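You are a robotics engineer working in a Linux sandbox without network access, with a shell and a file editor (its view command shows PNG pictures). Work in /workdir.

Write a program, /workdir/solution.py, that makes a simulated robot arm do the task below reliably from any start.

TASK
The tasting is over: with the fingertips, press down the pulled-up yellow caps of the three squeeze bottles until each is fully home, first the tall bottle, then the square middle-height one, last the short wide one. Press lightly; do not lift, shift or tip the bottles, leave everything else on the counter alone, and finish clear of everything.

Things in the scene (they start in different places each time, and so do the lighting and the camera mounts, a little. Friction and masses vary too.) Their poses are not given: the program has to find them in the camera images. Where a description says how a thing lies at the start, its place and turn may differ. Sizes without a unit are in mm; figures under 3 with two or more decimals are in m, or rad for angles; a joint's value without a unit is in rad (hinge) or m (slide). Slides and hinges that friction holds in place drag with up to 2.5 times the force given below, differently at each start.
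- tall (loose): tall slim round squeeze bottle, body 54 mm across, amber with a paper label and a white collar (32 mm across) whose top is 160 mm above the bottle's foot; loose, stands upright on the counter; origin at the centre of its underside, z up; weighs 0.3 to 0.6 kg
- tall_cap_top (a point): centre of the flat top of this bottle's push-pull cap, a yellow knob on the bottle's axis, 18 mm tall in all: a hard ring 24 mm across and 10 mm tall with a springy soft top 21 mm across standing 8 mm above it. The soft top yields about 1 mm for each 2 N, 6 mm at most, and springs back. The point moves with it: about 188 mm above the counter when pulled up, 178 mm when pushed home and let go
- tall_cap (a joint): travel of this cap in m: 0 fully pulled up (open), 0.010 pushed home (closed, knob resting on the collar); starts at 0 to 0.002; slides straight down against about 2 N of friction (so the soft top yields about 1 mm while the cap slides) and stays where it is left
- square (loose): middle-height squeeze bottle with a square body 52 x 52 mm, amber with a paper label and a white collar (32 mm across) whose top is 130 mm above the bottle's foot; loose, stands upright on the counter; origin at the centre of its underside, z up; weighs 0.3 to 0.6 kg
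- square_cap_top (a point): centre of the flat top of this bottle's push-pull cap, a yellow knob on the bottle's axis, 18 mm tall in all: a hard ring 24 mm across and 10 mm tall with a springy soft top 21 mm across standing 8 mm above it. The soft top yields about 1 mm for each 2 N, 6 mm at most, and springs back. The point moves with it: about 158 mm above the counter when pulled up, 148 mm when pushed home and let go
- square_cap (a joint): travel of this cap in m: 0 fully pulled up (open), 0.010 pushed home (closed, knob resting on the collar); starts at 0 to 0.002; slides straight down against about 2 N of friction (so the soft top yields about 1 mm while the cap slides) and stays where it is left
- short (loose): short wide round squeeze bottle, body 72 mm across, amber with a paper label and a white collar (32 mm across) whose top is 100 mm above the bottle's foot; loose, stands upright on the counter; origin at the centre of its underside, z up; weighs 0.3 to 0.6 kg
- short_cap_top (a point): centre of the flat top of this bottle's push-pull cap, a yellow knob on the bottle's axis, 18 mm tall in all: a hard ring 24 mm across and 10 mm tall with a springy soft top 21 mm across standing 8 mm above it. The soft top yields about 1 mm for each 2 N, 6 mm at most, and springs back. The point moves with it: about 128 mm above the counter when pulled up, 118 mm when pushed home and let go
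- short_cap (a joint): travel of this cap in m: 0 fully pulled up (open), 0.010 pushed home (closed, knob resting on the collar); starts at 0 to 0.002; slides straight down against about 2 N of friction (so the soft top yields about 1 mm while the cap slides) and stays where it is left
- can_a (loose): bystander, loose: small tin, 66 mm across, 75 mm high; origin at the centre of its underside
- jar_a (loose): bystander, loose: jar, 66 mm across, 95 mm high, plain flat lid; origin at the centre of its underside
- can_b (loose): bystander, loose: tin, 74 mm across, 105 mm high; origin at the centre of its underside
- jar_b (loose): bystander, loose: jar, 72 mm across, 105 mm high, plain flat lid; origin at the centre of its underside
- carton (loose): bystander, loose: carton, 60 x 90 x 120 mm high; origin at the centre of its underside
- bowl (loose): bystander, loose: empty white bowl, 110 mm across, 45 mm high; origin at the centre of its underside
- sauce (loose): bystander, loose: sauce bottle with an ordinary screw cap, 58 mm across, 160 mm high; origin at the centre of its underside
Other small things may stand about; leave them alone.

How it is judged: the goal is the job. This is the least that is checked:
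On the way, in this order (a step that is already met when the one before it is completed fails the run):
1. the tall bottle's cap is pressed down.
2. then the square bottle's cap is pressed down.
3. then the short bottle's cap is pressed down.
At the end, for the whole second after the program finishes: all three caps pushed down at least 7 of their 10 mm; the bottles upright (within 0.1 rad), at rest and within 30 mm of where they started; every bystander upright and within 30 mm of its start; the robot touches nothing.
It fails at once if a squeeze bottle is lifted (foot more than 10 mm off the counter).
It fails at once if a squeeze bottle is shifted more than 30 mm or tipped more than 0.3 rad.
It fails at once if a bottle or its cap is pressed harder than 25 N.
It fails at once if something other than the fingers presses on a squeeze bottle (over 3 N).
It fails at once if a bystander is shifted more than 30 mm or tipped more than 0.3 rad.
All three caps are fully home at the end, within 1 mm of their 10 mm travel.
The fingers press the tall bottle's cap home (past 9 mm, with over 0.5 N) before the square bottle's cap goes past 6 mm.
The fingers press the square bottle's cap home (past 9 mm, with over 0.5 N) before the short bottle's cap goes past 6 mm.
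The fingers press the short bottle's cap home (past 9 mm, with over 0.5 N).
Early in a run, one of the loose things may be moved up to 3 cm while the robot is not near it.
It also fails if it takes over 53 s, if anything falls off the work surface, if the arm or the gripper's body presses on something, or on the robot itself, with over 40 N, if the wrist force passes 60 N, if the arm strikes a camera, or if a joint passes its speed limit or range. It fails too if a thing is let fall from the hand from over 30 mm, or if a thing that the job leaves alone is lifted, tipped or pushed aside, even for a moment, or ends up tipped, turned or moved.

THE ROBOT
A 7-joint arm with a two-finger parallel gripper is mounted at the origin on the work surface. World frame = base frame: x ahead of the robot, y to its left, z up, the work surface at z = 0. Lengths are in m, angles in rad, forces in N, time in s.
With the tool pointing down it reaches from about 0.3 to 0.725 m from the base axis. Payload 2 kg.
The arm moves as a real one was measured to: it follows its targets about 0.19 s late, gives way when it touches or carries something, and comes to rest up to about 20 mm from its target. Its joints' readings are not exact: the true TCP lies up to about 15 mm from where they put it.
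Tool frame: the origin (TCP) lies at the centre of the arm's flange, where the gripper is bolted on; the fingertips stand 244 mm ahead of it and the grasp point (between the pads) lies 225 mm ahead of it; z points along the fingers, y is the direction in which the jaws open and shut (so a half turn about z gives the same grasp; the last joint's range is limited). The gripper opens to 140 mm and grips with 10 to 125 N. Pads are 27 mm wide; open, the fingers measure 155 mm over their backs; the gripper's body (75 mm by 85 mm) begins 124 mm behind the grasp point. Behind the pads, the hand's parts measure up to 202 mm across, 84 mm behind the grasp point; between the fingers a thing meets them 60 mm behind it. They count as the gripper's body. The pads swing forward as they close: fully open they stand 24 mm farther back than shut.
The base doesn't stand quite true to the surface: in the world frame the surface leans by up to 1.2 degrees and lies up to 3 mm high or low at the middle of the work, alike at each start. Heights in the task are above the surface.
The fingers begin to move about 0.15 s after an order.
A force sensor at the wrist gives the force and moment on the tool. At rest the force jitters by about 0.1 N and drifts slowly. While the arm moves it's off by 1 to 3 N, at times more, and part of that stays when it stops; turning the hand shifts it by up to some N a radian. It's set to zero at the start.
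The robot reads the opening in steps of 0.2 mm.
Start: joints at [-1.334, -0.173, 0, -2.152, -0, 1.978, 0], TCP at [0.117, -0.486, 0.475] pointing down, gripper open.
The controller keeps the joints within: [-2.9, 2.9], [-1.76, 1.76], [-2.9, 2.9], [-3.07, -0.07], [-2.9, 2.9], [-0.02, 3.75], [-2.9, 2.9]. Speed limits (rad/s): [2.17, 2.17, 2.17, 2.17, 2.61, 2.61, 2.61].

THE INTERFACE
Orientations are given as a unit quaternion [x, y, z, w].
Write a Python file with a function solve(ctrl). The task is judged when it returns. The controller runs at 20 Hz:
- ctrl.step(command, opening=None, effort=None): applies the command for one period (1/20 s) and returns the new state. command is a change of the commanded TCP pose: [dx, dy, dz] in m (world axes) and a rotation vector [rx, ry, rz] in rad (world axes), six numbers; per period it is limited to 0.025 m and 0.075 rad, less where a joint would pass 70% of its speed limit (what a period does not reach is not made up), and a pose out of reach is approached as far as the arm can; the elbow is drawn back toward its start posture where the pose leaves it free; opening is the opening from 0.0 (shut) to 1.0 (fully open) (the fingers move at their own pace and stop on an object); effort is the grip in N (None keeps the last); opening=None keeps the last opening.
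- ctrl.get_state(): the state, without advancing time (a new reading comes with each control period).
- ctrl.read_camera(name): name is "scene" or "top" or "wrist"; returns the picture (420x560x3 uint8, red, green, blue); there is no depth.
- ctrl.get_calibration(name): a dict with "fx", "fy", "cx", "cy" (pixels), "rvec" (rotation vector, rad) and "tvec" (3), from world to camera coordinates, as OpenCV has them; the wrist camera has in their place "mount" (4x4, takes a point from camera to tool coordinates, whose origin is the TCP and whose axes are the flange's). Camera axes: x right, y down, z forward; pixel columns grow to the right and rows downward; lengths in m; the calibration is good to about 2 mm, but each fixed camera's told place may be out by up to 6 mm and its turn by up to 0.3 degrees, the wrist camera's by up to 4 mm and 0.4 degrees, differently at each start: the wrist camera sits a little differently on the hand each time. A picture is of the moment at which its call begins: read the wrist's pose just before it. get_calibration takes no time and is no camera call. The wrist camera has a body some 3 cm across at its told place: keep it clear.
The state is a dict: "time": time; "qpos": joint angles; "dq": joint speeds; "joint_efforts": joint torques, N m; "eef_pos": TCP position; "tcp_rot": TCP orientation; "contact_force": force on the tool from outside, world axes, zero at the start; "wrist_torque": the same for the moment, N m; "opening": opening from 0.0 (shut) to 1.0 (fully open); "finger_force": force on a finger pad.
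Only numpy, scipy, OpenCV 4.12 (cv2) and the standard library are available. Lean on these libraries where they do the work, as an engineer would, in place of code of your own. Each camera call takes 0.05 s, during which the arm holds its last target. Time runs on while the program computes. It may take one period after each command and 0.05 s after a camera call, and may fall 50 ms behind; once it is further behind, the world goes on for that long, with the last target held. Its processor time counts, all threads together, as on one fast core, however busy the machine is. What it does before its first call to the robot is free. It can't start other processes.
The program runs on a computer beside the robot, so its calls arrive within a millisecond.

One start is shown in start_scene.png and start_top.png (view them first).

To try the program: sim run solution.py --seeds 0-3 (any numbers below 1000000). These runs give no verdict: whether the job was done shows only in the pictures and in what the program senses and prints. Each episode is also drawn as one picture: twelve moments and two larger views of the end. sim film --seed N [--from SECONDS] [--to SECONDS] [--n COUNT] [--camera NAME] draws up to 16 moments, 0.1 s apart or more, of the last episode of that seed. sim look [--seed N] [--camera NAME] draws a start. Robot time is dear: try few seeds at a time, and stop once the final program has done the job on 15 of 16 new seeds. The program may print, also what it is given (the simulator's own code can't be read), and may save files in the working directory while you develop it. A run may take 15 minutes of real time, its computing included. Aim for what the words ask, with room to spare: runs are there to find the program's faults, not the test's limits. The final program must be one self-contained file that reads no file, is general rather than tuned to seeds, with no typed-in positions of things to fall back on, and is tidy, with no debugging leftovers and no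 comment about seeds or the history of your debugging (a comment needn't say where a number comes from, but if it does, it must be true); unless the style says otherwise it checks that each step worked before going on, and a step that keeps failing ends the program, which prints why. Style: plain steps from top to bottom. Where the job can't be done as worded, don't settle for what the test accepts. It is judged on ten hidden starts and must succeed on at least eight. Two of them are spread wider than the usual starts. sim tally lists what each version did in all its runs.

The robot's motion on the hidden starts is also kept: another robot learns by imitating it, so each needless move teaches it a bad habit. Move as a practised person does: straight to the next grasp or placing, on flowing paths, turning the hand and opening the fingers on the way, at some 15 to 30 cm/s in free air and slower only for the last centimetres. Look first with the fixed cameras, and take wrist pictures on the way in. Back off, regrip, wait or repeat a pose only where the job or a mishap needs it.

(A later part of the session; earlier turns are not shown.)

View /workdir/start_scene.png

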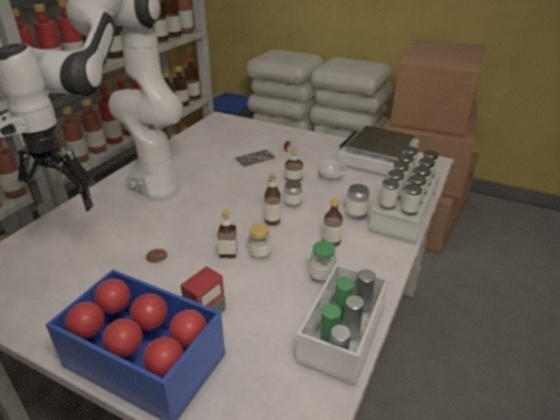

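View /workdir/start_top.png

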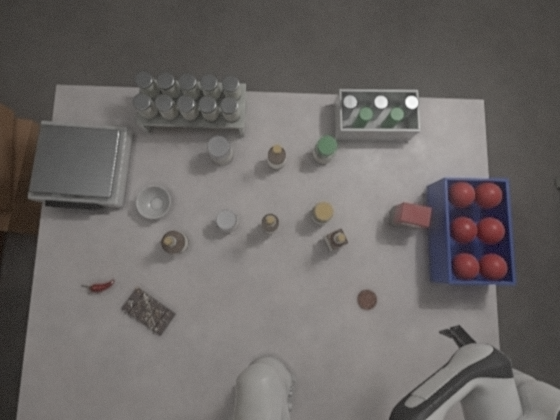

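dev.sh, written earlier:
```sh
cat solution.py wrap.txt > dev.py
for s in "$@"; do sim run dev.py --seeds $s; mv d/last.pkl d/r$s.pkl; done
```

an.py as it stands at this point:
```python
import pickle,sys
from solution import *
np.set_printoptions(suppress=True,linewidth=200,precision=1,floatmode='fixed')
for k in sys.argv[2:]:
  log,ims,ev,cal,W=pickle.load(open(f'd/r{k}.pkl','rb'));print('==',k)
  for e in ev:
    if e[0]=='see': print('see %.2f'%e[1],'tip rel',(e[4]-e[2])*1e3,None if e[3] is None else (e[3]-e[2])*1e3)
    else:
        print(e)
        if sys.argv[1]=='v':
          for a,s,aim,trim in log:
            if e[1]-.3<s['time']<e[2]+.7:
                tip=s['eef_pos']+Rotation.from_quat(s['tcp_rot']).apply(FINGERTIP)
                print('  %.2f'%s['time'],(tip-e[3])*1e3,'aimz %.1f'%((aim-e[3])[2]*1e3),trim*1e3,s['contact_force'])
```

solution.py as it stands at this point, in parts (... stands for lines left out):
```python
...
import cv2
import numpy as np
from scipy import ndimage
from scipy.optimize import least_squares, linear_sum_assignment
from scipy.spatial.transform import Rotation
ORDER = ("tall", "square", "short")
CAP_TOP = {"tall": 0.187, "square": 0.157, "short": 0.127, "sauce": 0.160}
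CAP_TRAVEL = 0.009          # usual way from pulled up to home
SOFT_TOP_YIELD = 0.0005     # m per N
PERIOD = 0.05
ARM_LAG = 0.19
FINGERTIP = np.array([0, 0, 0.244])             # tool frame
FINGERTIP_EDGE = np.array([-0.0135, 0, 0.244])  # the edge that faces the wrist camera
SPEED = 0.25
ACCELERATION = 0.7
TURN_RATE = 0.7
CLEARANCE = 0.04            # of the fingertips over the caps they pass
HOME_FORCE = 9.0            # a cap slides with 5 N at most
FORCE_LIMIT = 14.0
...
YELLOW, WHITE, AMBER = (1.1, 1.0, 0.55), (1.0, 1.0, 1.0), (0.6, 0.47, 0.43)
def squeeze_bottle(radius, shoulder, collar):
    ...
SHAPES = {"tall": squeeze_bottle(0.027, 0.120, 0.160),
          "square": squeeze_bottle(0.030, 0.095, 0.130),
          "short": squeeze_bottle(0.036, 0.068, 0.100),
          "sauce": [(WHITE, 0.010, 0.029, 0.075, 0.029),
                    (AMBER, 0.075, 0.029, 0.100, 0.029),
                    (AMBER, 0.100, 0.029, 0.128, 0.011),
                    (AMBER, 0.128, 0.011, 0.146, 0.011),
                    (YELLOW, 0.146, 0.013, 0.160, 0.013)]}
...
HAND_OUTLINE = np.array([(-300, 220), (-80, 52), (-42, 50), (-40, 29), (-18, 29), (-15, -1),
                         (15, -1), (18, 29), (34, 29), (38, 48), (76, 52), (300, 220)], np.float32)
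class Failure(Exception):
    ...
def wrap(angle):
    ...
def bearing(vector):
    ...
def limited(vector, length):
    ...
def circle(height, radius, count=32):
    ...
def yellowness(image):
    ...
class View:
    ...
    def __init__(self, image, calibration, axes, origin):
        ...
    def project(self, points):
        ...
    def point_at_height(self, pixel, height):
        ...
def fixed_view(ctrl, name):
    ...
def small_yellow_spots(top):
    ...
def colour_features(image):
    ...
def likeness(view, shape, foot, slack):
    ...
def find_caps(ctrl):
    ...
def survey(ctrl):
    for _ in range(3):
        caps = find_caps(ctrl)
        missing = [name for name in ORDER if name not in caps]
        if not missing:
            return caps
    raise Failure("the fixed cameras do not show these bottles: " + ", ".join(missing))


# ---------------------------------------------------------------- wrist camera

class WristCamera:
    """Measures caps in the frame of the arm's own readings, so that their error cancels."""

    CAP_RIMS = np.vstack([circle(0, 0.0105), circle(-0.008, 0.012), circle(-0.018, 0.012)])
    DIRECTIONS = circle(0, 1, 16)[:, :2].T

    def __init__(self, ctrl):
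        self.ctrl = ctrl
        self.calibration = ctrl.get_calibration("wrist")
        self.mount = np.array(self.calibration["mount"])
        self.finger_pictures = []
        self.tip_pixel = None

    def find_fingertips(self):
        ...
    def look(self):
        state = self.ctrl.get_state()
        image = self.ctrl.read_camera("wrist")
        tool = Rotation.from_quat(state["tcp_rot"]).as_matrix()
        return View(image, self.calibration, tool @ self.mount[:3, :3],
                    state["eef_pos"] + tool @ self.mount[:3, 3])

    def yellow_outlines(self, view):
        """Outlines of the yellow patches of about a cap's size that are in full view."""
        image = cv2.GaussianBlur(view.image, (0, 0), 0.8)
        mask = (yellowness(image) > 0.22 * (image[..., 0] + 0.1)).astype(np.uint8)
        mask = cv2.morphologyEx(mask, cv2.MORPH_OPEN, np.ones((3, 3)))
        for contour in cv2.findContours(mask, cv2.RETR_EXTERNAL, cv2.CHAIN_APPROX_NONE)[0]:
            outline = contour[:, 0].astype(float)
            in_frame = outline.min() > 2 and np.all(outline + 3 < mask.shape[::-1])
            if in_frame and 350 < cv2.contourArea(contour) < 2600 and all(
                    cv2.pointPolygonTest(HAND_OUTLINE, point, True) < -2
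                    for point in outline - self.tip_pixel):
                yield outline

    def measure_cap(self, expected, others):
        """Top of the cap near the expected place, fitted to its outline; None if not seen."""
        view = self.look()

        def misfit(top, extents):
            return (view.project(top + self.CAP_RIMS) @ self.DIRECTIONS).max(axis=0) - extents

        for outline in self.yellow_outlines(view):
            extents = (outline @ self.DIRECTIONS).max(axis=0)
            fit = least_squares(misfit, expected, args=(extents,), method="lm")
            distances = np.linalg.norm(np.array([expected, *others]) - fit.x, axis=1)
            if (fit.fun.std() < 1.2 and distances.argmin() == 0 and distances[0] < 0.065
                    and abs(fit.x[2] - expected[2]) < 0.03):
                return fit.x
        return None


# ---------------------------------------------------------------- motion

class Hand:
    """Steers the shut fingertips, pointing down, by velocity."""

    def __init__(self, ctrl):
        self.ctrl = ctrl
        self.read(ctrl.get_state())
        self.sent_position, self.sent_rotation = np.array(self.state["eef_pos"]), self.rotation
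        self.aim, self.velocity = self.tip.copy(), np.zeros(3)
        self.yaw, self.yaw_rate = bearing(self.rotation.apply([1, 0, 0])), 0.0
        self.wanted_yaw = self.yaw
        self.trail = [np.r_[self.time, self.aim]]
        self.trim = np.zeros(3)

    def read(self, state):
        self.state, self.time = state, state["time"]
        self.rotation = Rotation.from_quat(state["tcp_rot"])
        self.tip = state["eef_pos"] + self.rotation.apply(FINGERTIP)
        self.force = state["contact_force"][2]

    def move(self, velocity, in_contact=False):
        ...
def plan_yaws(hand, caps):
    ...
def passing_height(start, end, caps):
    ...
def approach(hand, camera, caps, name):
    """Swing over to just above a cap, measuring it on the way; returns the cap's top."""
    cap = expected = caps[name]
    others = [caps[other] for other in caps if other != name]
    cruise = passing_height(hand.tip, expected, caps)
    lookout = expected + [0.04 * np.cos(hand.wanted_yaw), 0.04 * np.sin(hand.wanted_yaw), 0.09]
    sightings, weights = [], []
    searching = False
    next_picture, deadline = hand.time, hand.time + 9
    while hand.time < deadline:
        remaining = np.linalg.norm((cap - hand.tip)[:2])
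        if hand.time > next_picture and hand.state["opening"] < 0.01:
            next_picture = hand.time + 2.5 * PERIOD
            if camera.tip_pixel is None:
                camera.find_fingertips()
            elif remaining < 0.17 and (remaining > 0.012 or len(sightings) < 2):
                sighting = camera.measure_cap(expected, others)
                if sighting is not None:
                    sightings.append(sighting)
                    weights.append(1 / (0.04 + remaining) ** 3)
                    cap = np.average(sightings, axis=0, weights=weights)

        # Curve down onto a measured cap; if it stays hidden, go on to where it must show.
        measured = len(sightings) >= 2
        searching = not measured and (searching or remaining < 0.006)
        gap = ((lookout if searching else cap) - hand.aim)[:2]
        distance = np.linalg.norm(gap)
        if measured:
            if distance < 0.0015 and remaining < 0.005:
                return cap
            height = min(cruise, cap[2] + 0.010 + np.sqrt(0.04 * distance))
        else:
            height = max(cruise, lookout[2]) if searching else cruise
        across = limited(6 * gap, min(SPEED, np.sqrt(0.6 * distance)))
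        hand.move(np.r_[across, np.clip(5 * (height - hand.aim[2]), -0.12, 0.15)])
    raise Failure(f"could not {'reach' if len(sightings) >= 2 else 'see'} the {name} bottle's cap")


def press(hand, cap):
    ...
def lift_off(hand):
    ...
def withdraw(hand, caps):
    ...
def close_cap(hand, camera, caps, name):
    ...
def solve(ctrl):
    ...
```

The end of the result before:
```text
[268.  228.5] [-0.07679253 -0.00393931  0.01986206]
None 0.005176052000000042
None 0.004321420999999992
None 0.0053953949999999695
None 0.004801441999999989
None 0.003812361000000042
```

```bash
cd /workdir; cat > t3.py <<'E'
import pickle,time
from solution import *
log,ims,cal,caps=pickle.load(open('d/ex.pkl','rb'))
class C:
    def get_calibration(s,n):return cal
    def get_state(s):return ims[s.i][0]
    def read_camera(s,n):return ims[s.i][1]
c=C();w=WristCamera(c)
for c.i in (1,2,3): w.find_fingertips()
T=[]
for c.i in range(4,7):
    v=w.look();p=v.project(caps['tall']);print(p)
    a=cv2.getRectSubPix(ims[c.i][1],(100,100),p);im=cv2.GaussianBlur(v.image,(0,0),.8);y=cv2.getRectSubPix(yellowness(im)/(im[...,0]+.1),(100,100),p)
    T.append(np.vstack([a[...,::-1],np.dstack([y*400,y*400,(y>.22)*255]).clip(0,255).astype('u1')]));print(y.max())
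    for o in w.yellow_outlines(v):
        e=(o@w.DIRECTIONS).max(0);f=least_squares(lambda t:(v.project(t+w.CAP_RIMS)@w.DIRECTIONS).max(0)-e,caps['tall']);print(f.x-caps['tall'],f.fun.round(1))
cv2.imwrite('a.png',cv2.resize(np.hstack(T),None,fx=6,fy=6,interpolation=0))
E
python3 t3.py
```

View /workdir/a.png

```text
[698.55595946   5.72399367]
0.010057866
[546.32425074  96.34250892]
0.31235173
[409.41111353 168.51085215]
0.31651002
[ 0.0184753  -0.01669078 -0.04556452] [ 0.4  0.3  0.   0.1  0.4 -1.1 -0.7  0.6  0.5 -0.2  0.2  0.   0.2 -0.8
 -0.1 -0.3]
```

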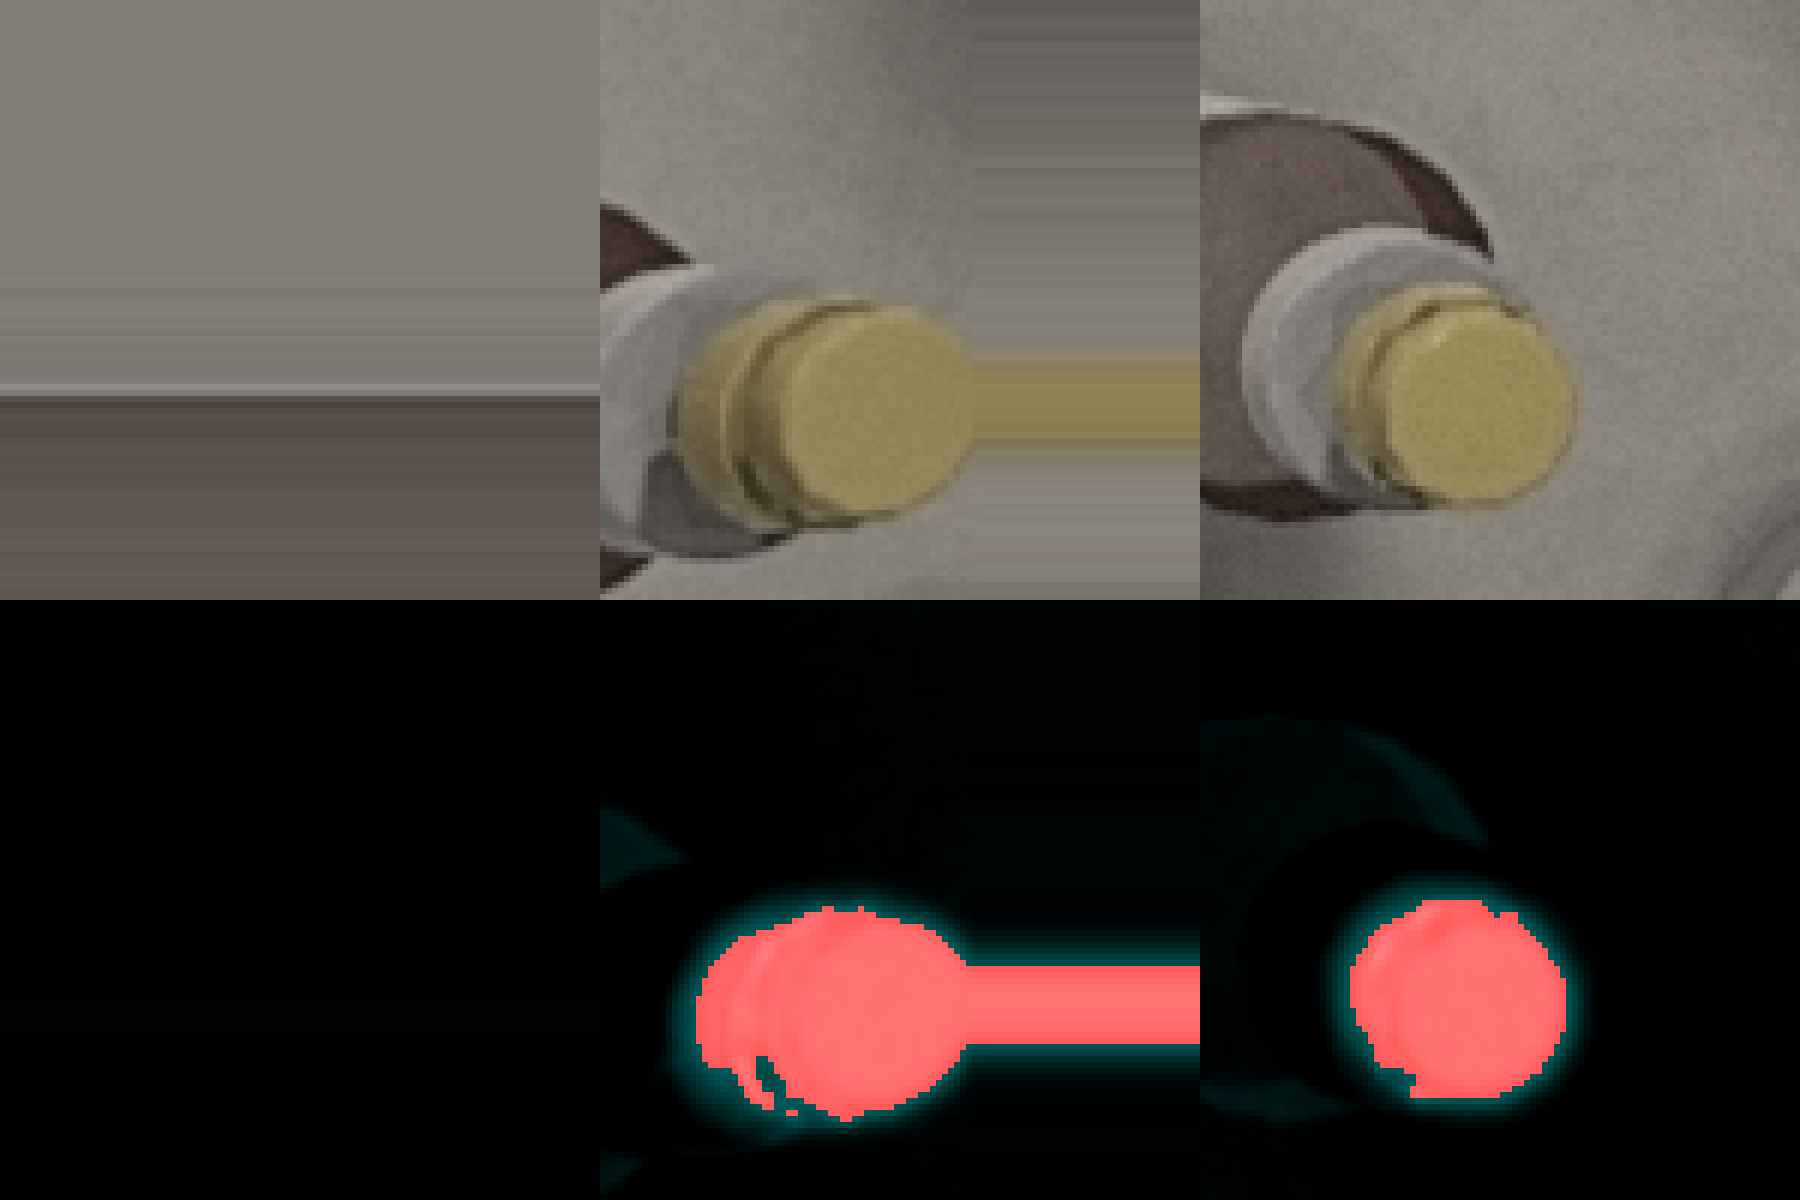

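```bash
cd /workdir; python3 - <<'E'
s=open('solution.py').read()
a=s.index('    def yellow_outlines');b=s.index('# ---------------------------------------------------------------- motion')
s=s[:a]+'''    def yellow_outlines(self, view):
        """Outlines of the yellow patches of about a cap's size that are in full view."""
        brightness = cv2.GaussianBlur(view.image[..., 0], (0, 0), 2)
        yellow = cv2.GaussianBlur(yellowness(view.image), (0, 0), 1) / (brightness + 0.5)
        strongest = cv2.dilate(yellow, np.ones((21, 21)))
        mask = ((strongest > 0.12) & (yellow > 0.5 * strongest)).astype(np.uint8)
        mask = cv2.morphologyEx(mask, cv2.MORPH_OPEN, np.ones((3, 3)))
        for contour in cv2.findContours(mask, cv2.RETR_EXTERNAL, cv2.CHAIN_APPROX_NONE)[0]:
            outline = contour[:, 0].astype(float)
            in_frame = outline.min() > 2 and np.all(outline + 3 < mask.shape[::-1])
            if in_frame and 350 < cv2.contourArea(contour) < 2600 and all(
                    cv2.pointPolygonTest(HAND_OUTLINE, point, True) < -2
                    for point in outline - self.tip_pixel):
                yield outline

    def sight_cap(self, expected, others):
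        """The view and the outline's extents of the cap near the expected place, or None."""
        view = self.look()
        for outline in self.yellow_outlines(view):
            sighting = view, (outline @ DIRECTIONS).max(axis=0)
            top = view.point_at_height(outline.mean(axis=0), expected[2] - 0.009) + [0, 0, 0.009]
            distances = np.linalg.norm((np.array([expected, *others]) - top)[:, :2], axis=1)
            misfit = outline_misfit(top, *sighting)
            if (distances.argmin() == 0 and distances[0] < 0.065
                    and abs(misfit.mean()) < 3 and misfit.std() < 2):
                return sighting
        return None


def outline_misfit(top, view, extents):
    return (view.project(top + CAP_RIMS) @ DIRECTIONS).max(axis=0) - extents


def triangulate(sightings, expected):
    """The cap top that best explains the outlines seen; the latest pictures count most."""
    weights = 0.8 ** np.arange(len(sightings))[::-1]

    def residuals(guess):
        top, blur = guess[:3], guess[3]
        misfits = [weight * (outline_misfit(top, *sighting) + blur)
                   for weight, sighting in zip(weights, sightings)]
        return np.concatenate([*misfits, [blur / 0.5, (top[2] - expected[2]) / 0.006]])

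    return least_squares(residuals, np.r_[expected, 0], method="lm", ftol=1e-4).x[:3]


'''+s[b:]
s=s.replace('''    CAP_RIMS = np.vstack([circle(0, 0.0105), circle(-0.008, 0.012), circle(-0.018, 0.012)])
    DIRECTIONS = circle(0, 1, 16)[:, :2].T

''','')
s=s.replace('''class WristCamera:''','''CAP_RIMS = np.vstack([circle(0, 0.0105), circle(-0.008, 0.012), circle(-0.018, 0.012)])
DIRECTIONS = circle(0, 1, 16)[:, :2].T


class WristCamera:''')
s=s.replace('''                sighting = camera.measure_cap(expected, others)''','''                sighting = camera.sight_cap(expected, others)''')
s=s.replace('''                    weights.append(1 / (0.04 + remaining) ** 3)
                    cap = np.average(sightings, axis=0, weights=weights)''','''                    cap = triangulate(sightings[-8:], expected)''').replace("sightings, weights = [], []","sightings = []")
open('solution.py','w').write(s)
w=open('wrap.txt').read()
w=w.replace('measure_cap','sight_cap').replace('global press','global press,triangulate').replace("e.copy(),r,H[0].tip.copy(),len(p.ims)-1))","e.copy(),None,H[0].tip.copy(),len(p.ims)-1])").replace("append(('see'","append(['see'")
w=w.replace("    Hand.__init__=i","    tr=triangulate\n    def triangulate(S,e):\n        r=tr(S,e);p.ev[-1][3]=r.copy();f=outline_misfit(r,*S[-1]);p.ev[-1].append(np.array([f.mean(),f.std()]));return r\n    Hand.__init__=i")
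open('wrap.txt','w').write(w)
E
sed -i 's/(e\[3\]-e\[2\])\*1e3)/(e[3]-e[2])*1e3,e[6:])/' an.py
sh dev.sh 0; python3 an.py v 0
```

```text
seed 0: ran (16.0 s)
  peaks (forces smoothed over 0.04 s; joint_speed as a share of its limit): {'wrist_N': 9.8, 'joint_speed': 0.25}
  printed:
    tall: cap went down 6.1 mm, held 9.2 N at 5.2 s
    square: cap went down 9.6 mm, held 9.3 N at 9.3 s
    short: cap went down 11.2 mm, held 9.5 N at 13.4 s
    all three caps are home
    mount fix [-3.8  1.   0. ] [268.  228.5]
seed 0 drawn, picture: /workdir/pics/film_14_0.png
1 run
== 0
see 2.30 tip rel [-121.3  -94.2   42.2] [  7.0 -11.3  -7.4] [array([0.9, 0.4])]
see 2.45 tip rel [-93.1 -68.9  41.9] [  2.0 -11.7   2.2] [array([1.3, 0.4])]
see 2.60 tip rel [-66.1 -50.0  41.9] [  0.5 -11.8   5.2] [array([1.5, 0.4])]
see 2.75 tip rel [-39.6 -34.2  41.3] [ -0.1 -11.8   6.7] [array([1.4, 0.5])]
see 2.90 tip rel [-17.6 -22.1  39.9] None []
('press', 3.05, 5.2, array([ 0.5, -0.1,  0.2]), (np.float64(9.205075750500395), np.float64(0.006101241306034814)))
  2.85 [-24.2 -14.1  33.8] aimz 33.0 [ 8.8 -0.4  2.0] [ 0.5 -0.2  0.2]
  2.90 [-17.6 -10.3  33.2] aimz 31.7 [10.3 -0.7  1.9] [0.7 0.2 0.1]
  3.00 [-6.6 -4.7 31.9] aimz 26.0 [10.9 -0.8  1.9] [ 0.1 -0.4 -0.0]
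  3.05 [-2.4 -2.3 31.0] aimz 23.6 [11.0 -1.0  2.1] [0.9 0.2 0.5]
  3.10 [ 0.4 -0.4 29.6] aimz 20.0 [10.8 -1.1  2.3] [0.8 0.8 0.5]
  3.15 [ 1.9  1.0 27.5] aimz 17.0 [10.6 -1.2  2.4] [ 0.5  0.2 -0.2]
  3.20 [ 2.3  1.8 24.9] aimz 14.5 [10.2 -1.5  2.4] [-0.1  0.1  0.2]
  3.25 [ 2.1  2.2 22.2] aimz 12.3 [ 9.8 -1.8  2.5] [-0.0  0.1  0.2]
  3.30 [ 2.1  2.2 19.7] aimz 10.5 [ 9.5 -2.1  2.5] [-0.3  0.2 -0.4]
  3.35 [ 2.4  2.0 17.4] aimz 8.9 [ 9.1 -2.4  2.5] [-0.4 -0.2  0.1]
  3.40 [ 2.8  1.6 15.5] aimz 7.6 [ 8.8 -2.7  2.4] [-0.5 -0.0  0.0]
  3.45 [ 3.2  1.1 13.8] aimz 6.3 [ 8.4 -2.9  2.3] [-0.5  0.1  0.1]
  3.50 [ 3.6  0.6 12.4] aimz 5.1 [ 8.0 -3.1  2.2] [-0.3  0.5 -0.2]
  3.55 [ 3.9  0.2 11.2] aimz 3.8 [ 7.6 -3.2  2.0] [-0.3  0.1 -0.2]
  3.60 [ 4.2 -0.1 10.0] aimz 2.6 [ 7.1 -3.2  1.8] [-0.5  0.2 -0.4]
  3.65 [ 4.3 -0.3  8.9] aimz 1.3 [ 6.5 -3.2  1.8] [-0.3  0.1 -0.3]
  3.70 [ 4.3 -0.5  7.7] aimz 0.1 [ 6.0 -3.2  1.8] [-0.2  0.1 -0.1]
  3.75 [ 4.0 -0.6  6.4] aimz -1.2 [ 5.4 -3.1  1.8] [-0.2  0.2 -0.5]
  3.80 [ 3.7 -0.7  5.2] aimz -2.4 [ 4.9 -3.0  1.8] [-0.1 -0.1  0.0]
  3.85 [ 3.3 -0.6  3.8] aimz -3.7 [ 4.5 -2.9  1.8] [-0.1 -0.1  0.1]
  3.90 [ 3.3 -0.7  2.6] aimz -4.9 [ 4.1 -2.9  1.8] [ 0.0 -0.1  1.3]
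  3.95 [ 3.4 -0.7  1.8] aimz -6.2 [ 3.6 -2.8  1.8] [-0.8  0.4  3.0]
  4.00 [ 3.5 -0.7  1.5] aimz -7.4 [ 3.2 -2.7  1.8] [-1.2  0.5  3.8]
  4.05 [ 3.7 -0.7  1.4] aimz -8.7 [ 2.8 -2.6  1.8] [-0.9  0.4  4.2]
  4.10 [ 3.8 -0.8  1.1] aimz -9.9 [ 2.4 -2.5  1.8] [-1.0  0.3  4.5]
  4.15 [ 3.9 -0.9  0.7] aimz -11.0 [ 2.0 -2.5  1.8] [-1.0  0.6  4.7]
  4.20 [ 3.9 -0.9 -0.1] aimz -12.0 [ 1.6 -2.4  1.8] [-0.7  0.5  4.8]
  4.25 [ 3.7 -0.9 -1.0] aimz -13.1 [ 1.3 -2.3  1.8] [-0.4  0.4  4.8]
  4.30 [ 3.5 -0.8 -2.1] aimz -14.1 [ 1.0 -2.2  1.8] [-0.3  0.5  4.4]
  4.35 [ 3.4 -0.7 -3.2] aimz -15.2 [ 0.7 -2.1  1.8] [-0.6  0.3  4.0]
  4.40 [ 3.4 -0.6 -4.3] aimz -16.5 [ 0.4 -2.1  1.8] [-0.8  0.6  4.2]
  4.45 [ 3.3 -0.5 -5.3] aimz -17.6 [ 0.1 -2.0  1.8] [-0.1  0.5  4.0]
  4.50 [ 3.3 -0.6 -6.4] aimz -18.8 [-0.2 -2.0  1.8] [0.0 0.4 4.5]
  4.55 [ 3.3 -0.6 -7.4] aimz -19.9 [-0.5 -1.9  1.8] [0.2 0.8 4.6]
  4.60 [ 3.3 -0.6 -8.5] aimz -21.0 [-0.8 -1.9  1.8] [0.1 0.7 4.8]
  4.65 [ 3.4 -0.5 -9.3] aimz -22.1 [-1.1 -1.8  1.8] [-0.4  0.6  6.3]
  4.70 [ 3.4 -0.6 -9.8] aimz -22.8 [-1.3 -1.8  1.8] [-0.9  0.7  7.4]
  4.75 [  3.5  -0.6 -10.0] aimz -23.3 [-1.6 -1.7  1.8] [-0.9  0.4  8.0]
  4.80 [  3.6  -0.7 -10.1] aimz -23.7 [-1.8 -1.7  1.8] [-0.9  0.7  7.9]
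  4.85 [  3.7  -0.8 -10.2] aimz -24.1 [-2.1 -1.7  1.8] [-0.9  0.5  8.1]
  4.90 [  3.7  -0.9 -10.3] aimz -24.5 [-2.3 -1.6  1.8] [-0.8  0.8  8.3]
  4.95 [  3.7  -0.9 -10.4] aimz -24.9 [-2.5 -1.6  1.8] [-0.8  1.0  8.4]
  5.00 [  3.7  -0.9 -10.4] aimz -25.2 [-2.7 -1.5  1.8] [-1.0  0.9  8.7]
  5.05 [  3.7  -0.9 -10.5] aimz -25.6 [-2.9 -1.5  1.8] [-1.0  0.9  8.8]
  5.10 [  3.6  -0.9 -10.6] aimz -26.0 [-3.1 -1.4  1.8] [-0.9  0.9  8.7]
  5.15 [  3.6  -0.9 -10.6] aimz -26.4 [-3.3 -1.4  1.8] [-1.1  0.9  8.9]
  5.20 [  3.6  -0.8 -10.7] aimz -26.7 [-3.5 -1.3  1.8] [-1.0  0.8  9.0]
  5.25 [  3.5  -0.8 -10.8] aimz -25.4 [-3.6 -1.3  1.8] [-0.9  0.5  9.4]
  5.30 [  3.5  -0.8 -10.8] aimz -22.2 [-3.8 -1.2  1.8] [-0.6  1.0  9.2]
  5.35 [  3.5  -0.8 -10.7] aimz -17.4 [-4.0 -1.2  1.8] [-0.7  1.2  9.3]
  5.40 [  3.6  -0.9 -10.2] aimz -11.4 [-4.1 -1.2  1.8] [-0.9  1.2  7.8]
  5.45 [ 3.8 -1.0 -9.3] aimz -5.4 [-4.3 -1.1  1.8] [-0.9  0.7  6.6]
  5.50 [ 4.1 -1.3 -8.1] aimz 0.6 [-4.5 -1.1  1.8] [-0.9  0.5  4.1]
  5.55 [ 4.4 -1.7 -6.7] aimz 6.6 [-4.7 -1.0  1.8] [-0.2  0.6  2.5]
  5.60 [ 4.0 -2.0 -5.4] aimz 12.6 [-5.0 -0.9  1.8] [-0.3  0.0 -0.3]
  5.65 [ 3.1 -2.3 -4.1] aimz 18.4 [-5.5 -0.7  1.8] [-0.3  0.2 -0.5]
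  5.70 [ 1.8 -2.6 -2.2] aimz 23.8 [-5.9 -0.4  1.8] [-0.2 -0.3 -1.1]
  5.75 [ 0.5 -2.7  0.8] aimz 28.6 [-6.1 -0.0  2.1] [-0.1 -0.6 -0.9]
  5.80 [-0.3 -2.2  4.9] aimz 32.4 [-6.1  0.2  2.5] [-0.3 -0.6 -1.1]
  5.85 [-0.7 -0.6  9.9] aimz 35.3 [-6.1  0.4  3.0] [-0.2 -1.1 -0.9]
see 6.25 tip rel [ -27.7 -134.4   65.5] [ 4.5 -8.5 -7.1] [array([0.9, 0.5])]
see 6.40 tip rel [-24.4 -94.0  64.9] [  2.7 -10.1   2.0] [array([1.6, 0.4])]
see 6.55 tip rel [-18.3 -60.4  64.2] [  2.4 -10.4   3.8] [array([1.7, 0.4])]
see 6.70 tip rel [-11.5 -35.0  60.6] [  2.2 -10.4   4.2] [array([1.5, 0.4])]
see 6.85 tip rel [ -7.8 -18.9  52.0] None []
('press', 7.3, 9.35, array([0.6, 0.1, 0.2]), (np.float64(9.337972289357898), np.float64(0.009562886298054352)))
  7.05 [-8.7 -0.1 32.5] aimz 20.6 [5.8 0.6 3.4] [-0.4 -0.1  0.1]
  7.10 [-7.8  0.5 28.9] aimz 18.9 [6.5 0.4 3.3] [-0.3  0.8  0.1]
  7.15 [-6.8  0.8 25.6] aimz 17.5 [7.3 0.2 3.2] [-0.2  0.5  0.3]
  7.20 [-5.9  0.8 22.7] aimz 16.3 [8.0 0.1 3.1] [-0.1  0.6 -0.4]
  7.25 [-5.1  0.6 20.2] aimz 15.3 [ 8.7 -0.1  3.1] [-0.1  0.2 -1.0]
  7.30 [-4.3  0.3 18.2] aimz 14.4 [ 9.3 -0.2  3.1] [-0.0 -0.2 -0.6]
  7.35 [-3.6  0.0 16.6] aimz 12.3 [ 9.9 -0.2  3.1] [ 0.1 -0.0 -0.1]
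  7.40 [-2.9 -0.2 15.4] aimz 10.4 [10.3 -0.3  3.2] [-0.2 -0.1  0.1]
  7.45 [-2.1 -0.3 14.4] aimz 8.9 [10.7 -0.3  3.2] [-0.0 -0.1 -0.1]
  7.50 [-1.5 -0.4 13.4] aimz 7.5 [10.9 -0.2  3.3] [ 0.1 -0.0  0.1]
  7.55 [-0.9 -0.5 12.3] aimz 6.3 [11.1 -0.2  3.3] [0.1 0.3 0.1]
  7.60 [-0.4 -0.4 11.1] aimz 5.0 [11.2 -0.1  3.3] [ 0.1  0.3 -0.2]
  7.65 [ 0.1 -0.4  9.9] aimz 3.8 [11.3 -0.1  3.2] [-0.1  0.1 -0.1]
  7.70 [ 0.6 -0.3  8.6] aimz 2.5 [11.2 -0.0  3.1] [-0.1  0.4 -0.2]
  7.75 [ 1.0 -0.2  7.4] aimz 1.3 [11.2 -0.0  3.1] [-0.2  0.4 -0.2]
  7.80 [ 1.4 -0.1  6.2] aimz 0.0 [11.1  0.0  3.1] [ 0.1  0.6 -0.2]
  7.85 [ 1.8 -0.1  5.1] aimz -1.2 [10.9  0.0  3.1] [0.1 0.2 0.0]
  7.90 [ 2.2 -0.0  3.9] aimz -2.5 [10.7  0.0  3.1] [-0.1  0.5  0.1]
  7.95 [2.5 0.0 2.9] aimz -3.7 [10.4  0.0  3.1] [-0.2  0.3 -0.0]
  8.00 [2.9 0.0 1.8] aimz -5.0 [10.1  0.0  3.1] [-0.4  0.1  0.1]
  8.05 [3.2 0.0 0.8] aimz -6.2 [9.7 0.0 3.1] [-0.0  0.5 -0.2]
  8.10 [ 3.5  0.0 -0.2] aimz -7.5 [9.3 0.0 3.1] [-0.3  0.6  1.2]
  8.15 [ 3.5  0.0 -0.8] aimz -8.7 [8.9 0.0 3.1] [-0.8  0.4  2.2]
  8.20 [ 3.6  0.0 -1.0] aimz -10.0 [8.4 0.0 3.1] [-0.8  0.2  2.6]
  8.25 [ 3.8  0.0 -1.0] aimz -11.2 [8.0 0.0 3.1] [-1.0 -0.1  3.1]
  8.30 [ 4.0  0.0 -1.1] aimz -12.5 [7.5 0.0 3.1] [-0.9  0.1  3.2]
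  8.35 [ 4.1  0.0 -1.3] aimz -13.7 [7.2 0.0 3.1] [-1.3 -0.1  4.1]
  8.40 [ 4.2 -0.0 -1.7] aimz -14.9 [6.8 0.0 3.1] [-1.2  0.0  4.0]
  8.45 [ 4.3 -0.0 -2.3] aimz -16.1 [6.5 0.0 3.1] [-1.3  0.3  4.3]
  8.50 [ 4.2 -0.0 -3.2] aimz -17.3 [6.2 0.0 3.1] [-0.8  0.5  3.9]
  8.55 [ 4.0  0.0 -4.2] aimz -18.6 [5.9 0.0 3.1] [-1.1  0.5  3.7]
  8.60 [ 3.7  0.0 -5.3] aimz -19.8 [5.6 0.0 3.1] [-0.9  0.3  3.6]
  8.65 [ 3.5  0.1 -6.5] aimz -21.1 [5.3 0.0 3.1] [-1.0  0.0  3.5]
  8.70 [ 3.4  0.2 -7.6] aimz -22.3 [5.1 0.0 3.1] [-0.8  0.3  3.8]
  8.75 [ 3.4  0.1 -8.7] aimz -23.6 [ 4.8 -0.0  3.1] [-0.4  0.8  3.6]
  8.80 [ 3.4  0.1 -9.8] aimz -24.8 [ 4.6 -0.0  3.1] [-0.3  0.8  3.6]
  8.85 [  3.4   0.2 -10.8] aimz -26.1 [ 4.3 -0.0  3.1] [-0.6  0.9  3.5]
  8.90 [  3.4   0.2 -11.9] aimz -27.3 [ 4.1 -0.0  3.1] [-0.6  0.7  4.2]
  8.95 [  3.4   0.2 -12.7] aimz -28.5 [ 3.9 -0.1  3.1] [-1.4  0.6  5.8]
  9.00 [  3.4   0.2 -13.1] aimz -29.3 [ 3.7 -0.1  3.1] [-1.3  0.4  6.8]
  9.05 [  3.5   0.2 -13.3] aimz -30.0 [ 3.5 -0.1  3.1] [-1.6  0.3  7.1]
  9.10 [  3.6   0.2 -13.5] aimz -30.5 [ 3.3 -0.1  3.1] [-1.7  0.6  7.6]
  9.15 [  3.6   0.2 -13.6] aimz -31.0 [ 3.1 -0.1  3.1] [-1.6  0.5  7.9]
  9.20 [  3.6   0.2 -13.8] aimz -31.4 [ 2.9 -0.1  3.1] [-1.7  0.5  8.3]
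  9.25 [  3.7   0.2 -14.0] aimz -31.8 [ 2.7 -0.1  3.1] [-1.8  0.6  8.8]
  9.30 [  3.7   0.2 -14.1] aimz -32.2 [ 2.6 -0.1  3.1] [-1.8  0.5  9.0]
  9.35 [  3.8   0.2 -14.2] aimz -32.6 [ 2.4 -0.1  3.1] [-1.6  0.6  9.2]
  9.40 [  3.8   0.2 -14.3] aimz -31.2 [ 2.2 -0.1  3.1] [-1.8  0.7  9.5]
  9.45 [  3.9   0.2 -14.4] aimz -28.1 [ 2.1 -0.2  3.1] [-1.9  0.8  9.4]
  9.50 [  3.9   0.2 -14.4] aimz -23.2 [ 1.9 -0.2  3.1] [-1.9  0.7  9.5]
  9.55 [  3.9   0.2 -14.3] aimz -17.2 [ 1.8 -0.2  3.1] [-1.8  0.8  9.1]
  9.60 [  4.1   0.2 -13.7] aimz -11.2 [ 1.6 -0.2  3.1] [-1.6  0.5  8.2]
  9.65 [  4.4   0.1 -12.5] aimz -5.2 [ 1.4 -0.2  3.1] [-1.6  0.2  6.0]
  9.70 [  4.9  -0.0 -11.0] aimz 0.8 [ 1.2 -0.2  3.1] [-1.2  0.2  3.0]
  9.75 [ 5.4 -0.4 -9.4] aimz 6.8 [ 0.9 -0.2  3.1] [-0.0 -0.2  0.2]
  9.80 [ 5.8 -0.9 -8.0] aimz 12.8 [ 0.4 -0.1  3.1] [-0.1  0.1 -0.5]
  9.85 [ 5.6 -1.6 -6.2] aimz 18.6 [-0.3 -0.0  3.1] [ 0.0  0.1 -0.6]
  9.95 [ 5.0 -2.6  0.5] aimz 28.5 [-1.0  0.2  3.3] [-0.4 -0.1 -0.7]
  10.00 [ 5.1 -2.4  5.0] aimz 32.6 [-1.7  0.6  4.0] [-0.5 -0.6 -1.3]
see 9.85 tip rel [ -45.1 -136.6   23.8] [ 6.6 -7.0 -9.4] [array([0.9, 0.4])]
see 10.00 tip rel [ -45.6 -137.4   35.0] [ 6.5 -7.2 -9.0] [array([0.9, 0.3])]
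see 10.15 tip rel [ -43.3 -128.8   51.9] [ 5.0 -8.6 -3.1] [array([1.6, 0.5])]
see 10.30 tip rel [ -38.8 -106.6   67.4] [ 3.6 -9.8  2.8] [array([1.8, 0.5])]
see 10.45 tip rel [-30.9 -73.0  72.2] [ 3.7 -9.9  3.0] [array([1.7, 0.3])]
see 10.60 tip rel [-21.1 -40.6  66.6] [ 3.7 -9.9  2.5] [array([1.4, 0.3])]
see 10.75 tip rel [-10.6 -19.0  55.1] None []
('press', 11.25, 13.45, array([0.6, 0.2, 0.1]), (np.float64(9.458109051133341), np.float64(0.011217792815357133)))
  11.00 [-6.6  2.4 29.9] aimz 20.7 [5.7 2.3 3.6] [ 0.2  0.4 -0.8]
  11.05 [-6.2  2.3 26.2] aimz 19.0 [6.3 1.9 3.7] [ 0.4  0.4 -0.4]
  11.10 [-5.9  1.9 23.1] aimz 17.6 [6.9 1.5 3.7] [-0.3 -0.4 -0.8]
  11.15 [-5.5  1.3 20.7] aimz 16.4 [7.6 1.2 3.8] [-0.6  0.2 -0.8]
  11.20 [-5.1  0.6 18.9] aimz 15.4 [8.3 1.0 4.0] [-0.5  0.4 -0.8]
  11.25 [-4.6 -0.1 17.6] aimz 14.5 [8.9 0.9 4.1] [-0.4  0.1 -0.4]
  11.30 [-3.9 -0.8 16.8] aimz 12.3 [9.4 0.9 4.1] [-0.7 -0.1 -0.2]
  11.35 [-3.3 -1.4 16.1] aimz 10.5 [9.9 0.9 4.2] [-0.7  0.1 -0.2]
  11.40 [-2.5 -1.8 15.5] aimz 8.9 [10.3  1.1  4.2] [-0.5 -0.1  0.1]
  11.45 [-1.8 -2.0 14.8] aimz 7.6 [10.6  1.3  4.2] [-0.4 -0.0 -0.3]
  11.50 [-1.3 -2.1 13.7] aimz 6.3 [10.9  1.6  4.1] [-0.4  0.1 -0.5]
  11.55 [-0.8 -2.1 12.4] aimz 5.1 [11.0  1.8  4.0] [-0.1  0.3  0.1]
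  11.60 [-0.4 -2.0 11.0] aimz 3.8 [11.1  2.1  3.8] [-0.4  0.2  0.1]
  11.65 [-0.1 -1.8  9.5] aimz 2.6 [11.2  2.3  3.6] [-0.2  0.2  0.4]
  11.70 [ 0.3 -1.6  7.9] aimz 1.3 [11.2  2.5  3.6] [-0.2 -0.1 -0.1]
  11.75 [ 0.6 -1.3  6.4] aimz 0.1 [11.2  2.7  3.6] [ 0.0 -0.4 -0.0]
  11.80 [ 0.9 -1.1  5.0] aimz -1.2 [11.1  2.9  3.6] [0.1 0.2 0.0]
  11.85 [ 1.2 -0.9  3.6] aimz -2.4 [11.0  3.0  3.6] [-0.2 -0.2 -0.1]
  11.90 [ 1.5 -0.7  2.3] aimz -3.7 [10.8  3.2  3.6] [ 0.3 -0.1 -0.3]
  11.95 [ 1.8 -0.5  1.1] aimz -4.9 [10.6  3.2  3.6] [ 0.5 -0.0 -0.4]
  12.00 [ 2.1 -0.4  0.0] aimz -6.2 [10.4  3.3  3.6] [ 0.0 -0.1 -0.4]
  12.05 [ 2.4 -0.2 -1.0] aimz -7.4 [10.1  3.3  3.6] [-0.3  0.1 -0.5]
  12.10 [ 2.7 -0.1 -2.0] aimz -8.7 [9.8 3.4 3.6] [-0.4 -0.1  0.2]
  12.15 [ 2.7 -0.1 -2.9] aimz -9.9 [9.5 3.4 3.6] [-0.4 -0.1  1.6]
  12.20 [ 2.8 -0.1 -3.3] aimz -11.2 [9.1 3.4 3.6] [-0.8 -0.1  2.3]
  12.25 [ 2.8 -0.1 -3.3] aimz -12.4 [8.8 3.4 3.6] [-1.1 -0.0  2.7]
  12.30 [ 2.8 -0.1 -3.3] aimz -13.7 [8.4 3.4 3.6] [-1.4  0.0  2.5]
  12.35 [ 2.8 -0.1 -3.4] aimz -14.9 [8.1 3.4 3.6] [-1.3 -0.1  2.7]
  12.40 [ 3.0 -0.0 -3.5] aimz -16.2 [7.8 3.4 3.6] [-1.5 -0.0  3.1]
  12.45 [ 3.3  0.0 -3.8] aimz -17.4 [7.6 3.4 3.6] [-1.5 -0.1  3.7]
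  12.50 [ 3.4  0.1 -4.2] aimz -18.7 [7.3 3.4 3.6] [-1.0 -0.0  4.3]
  12.55 [ 3.5  0.1 -4.6] aimz -19.9 [7.0 3.4 3.6] [-1.2 -0.0  4.5]
  12.60 [ 3.6  0.1 -5.2] aimz -21.0 [6.8 3.4 3.6] [-0.9  0.1  4.6]
  12.65 [ 3.6  0.2 -6.0] aimz -22.1 [6.6 3.4 3.6] [-1.1  0.1  4.5]
  12.70 [ 3.5  0.2 -6.9] aimz -23.3 [6.4 3.4 3.6] [-1.1 -0.1  4.3]
  12.75 [ 3.5  0.2 -7.9] aimz -24.4 [6.1 3.4 3.6] [-1.4  0.1  4.7]
  12.80 [ 3.5  0.2 -9.0] aimz -25.5 [5.9 3.4 3.6] [-0.9  0.5  4.4]
  12.85 [  3.5   0.2 -10.1] aimz -26.7 [5.7 3.4 3.6] [-1.0  0.1  4.5]
  12.90 [  3.5   0.2 -11.2] aimz -27.8 [5.5 3.4 3.6] [-0.9  0.1  4.4]
  12.95 [  3.5   0.2 -12.4] aimz -29.0 [5.3 3.4 3.6] [-0.9 -0.2  4.5]
  13.00 [  3.5   0.2 -13.5] aimz -30.1 [5.1 3.3 3.6] [-0.6 -0.1  4.6]
  13.05 [  3.6   0.2 -14.5] aimz -31.2 [4.9 3.3 3.6] [-0.9 -0.1  6.1]
  13.10 [  3.6   0.3 -15.0] aimz -32.0 [4.7 3.3 3.6] [-1.3  0.0  7.0]
  13.15 [  3.6   0.3 -15.1] aimz -32.7 [4.5 3.3 3.6] [-1.3 -0.2  7.7]
  13.20 [  3.6   0.3 -15.2] aimz -33.2 [4.3 3.3 3.6] [-1.6 -0.1  8.1]
  13.25 [  3.6   0.3 -15.3] aimz -33.5 [4.1 3.3 3.6] [-1.7 -0.2  8.2]
  13.30 [  3.6   0.3 -15.5] aimz -33.9 [4.0 3.3 3.6] [-1.8 -0.5  8.1]
  13.35 [  3.6   0.3 -15.7] aimz -34.3 [3.8 3.2 3.6] [-2.0 -0.3  8.8]
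  13.40 [  3.6   0.3 -15.8] aimz -34.7 [3.7 3.2 3.6] [-2.3 -0.2  9.0]
  13.45 [  3.6   0.3 -15.9] aimz -35.1 [3.5 3.2 3.6] [-2.5 -0.1  9.4]
  13.50 [  3.6   0.3 -16.1] aimz -33.7 [3.4 3.2 3.6] [-2.4 -0.2  9.4]
  13.55 [  3.6   0.3 -16.2] aimz -30.6 [3.2 3.2 3.6] [-2.4 -0.1  9.6]
  13.60 [  3.6   0.3 -16.2] aimz -25.7 [3.1 3.2 3.6] [-2.5 -0.3  9.8]
  13.65 [  3.6   0.3 -16.1] aimz -19.7 [2.9 3.2 3.6] [-2.5 -0.2  9.1]
  13.70 [  3.8   0.4 -15.5] aimz -13.7 [2.8 3.2 3.6] [-1.7 -0.2  8.0]
  13.75 [  4.1   0.4 -14.3] aimz -7.7 [2.6 3.1 3.6] [-1.6 -0.0  5.9]
  13.80 [  4.6   0.5 -12.8] aimz -1.7 [2.4 3.1 3.6] [-1.5 -0.4  3.5]
  13.85 [  5.1   0.5 -11.2] aimz 4.3 [2.2 3.1 3.6] [-1.2  0.2  0.6]
  13.90 [ 5.6  0.5 -9.8] aimz 10.3 [1.7 3.0 3.6] [-0.6  0.3 -0.3]
  13.95 [ 6.3  0.5 -8.0] aimz 18.1 [1.1 3.0 3.6] [-1.1  0.3 -0.8]
  14.00 [ 6.6  0.3 -5.2] aimz 27.6 [0.3 2.9 3.7] [-0.1  0.6 -0.9]
  14.05 [ 6.7  0.2 -1.2] aimz 37.6 [-0.3  2.9  4.0] [-0.4  0.6 -1.7]
  14.10 [ 6.5 -0.0  4.4] aimz 47.6 [-0.8  2.9  4.3] [-0.4  0.4 -1.0]
```

View /workdir/pics/film_14_0.png

```bash
cd /workdir; f=$(sim film --seed 0 --from 5.1 --to 13.3 --n 3 --camera wrist | grep -o '/work.*png'); cp $f a.png
```

View /workdir/a.png

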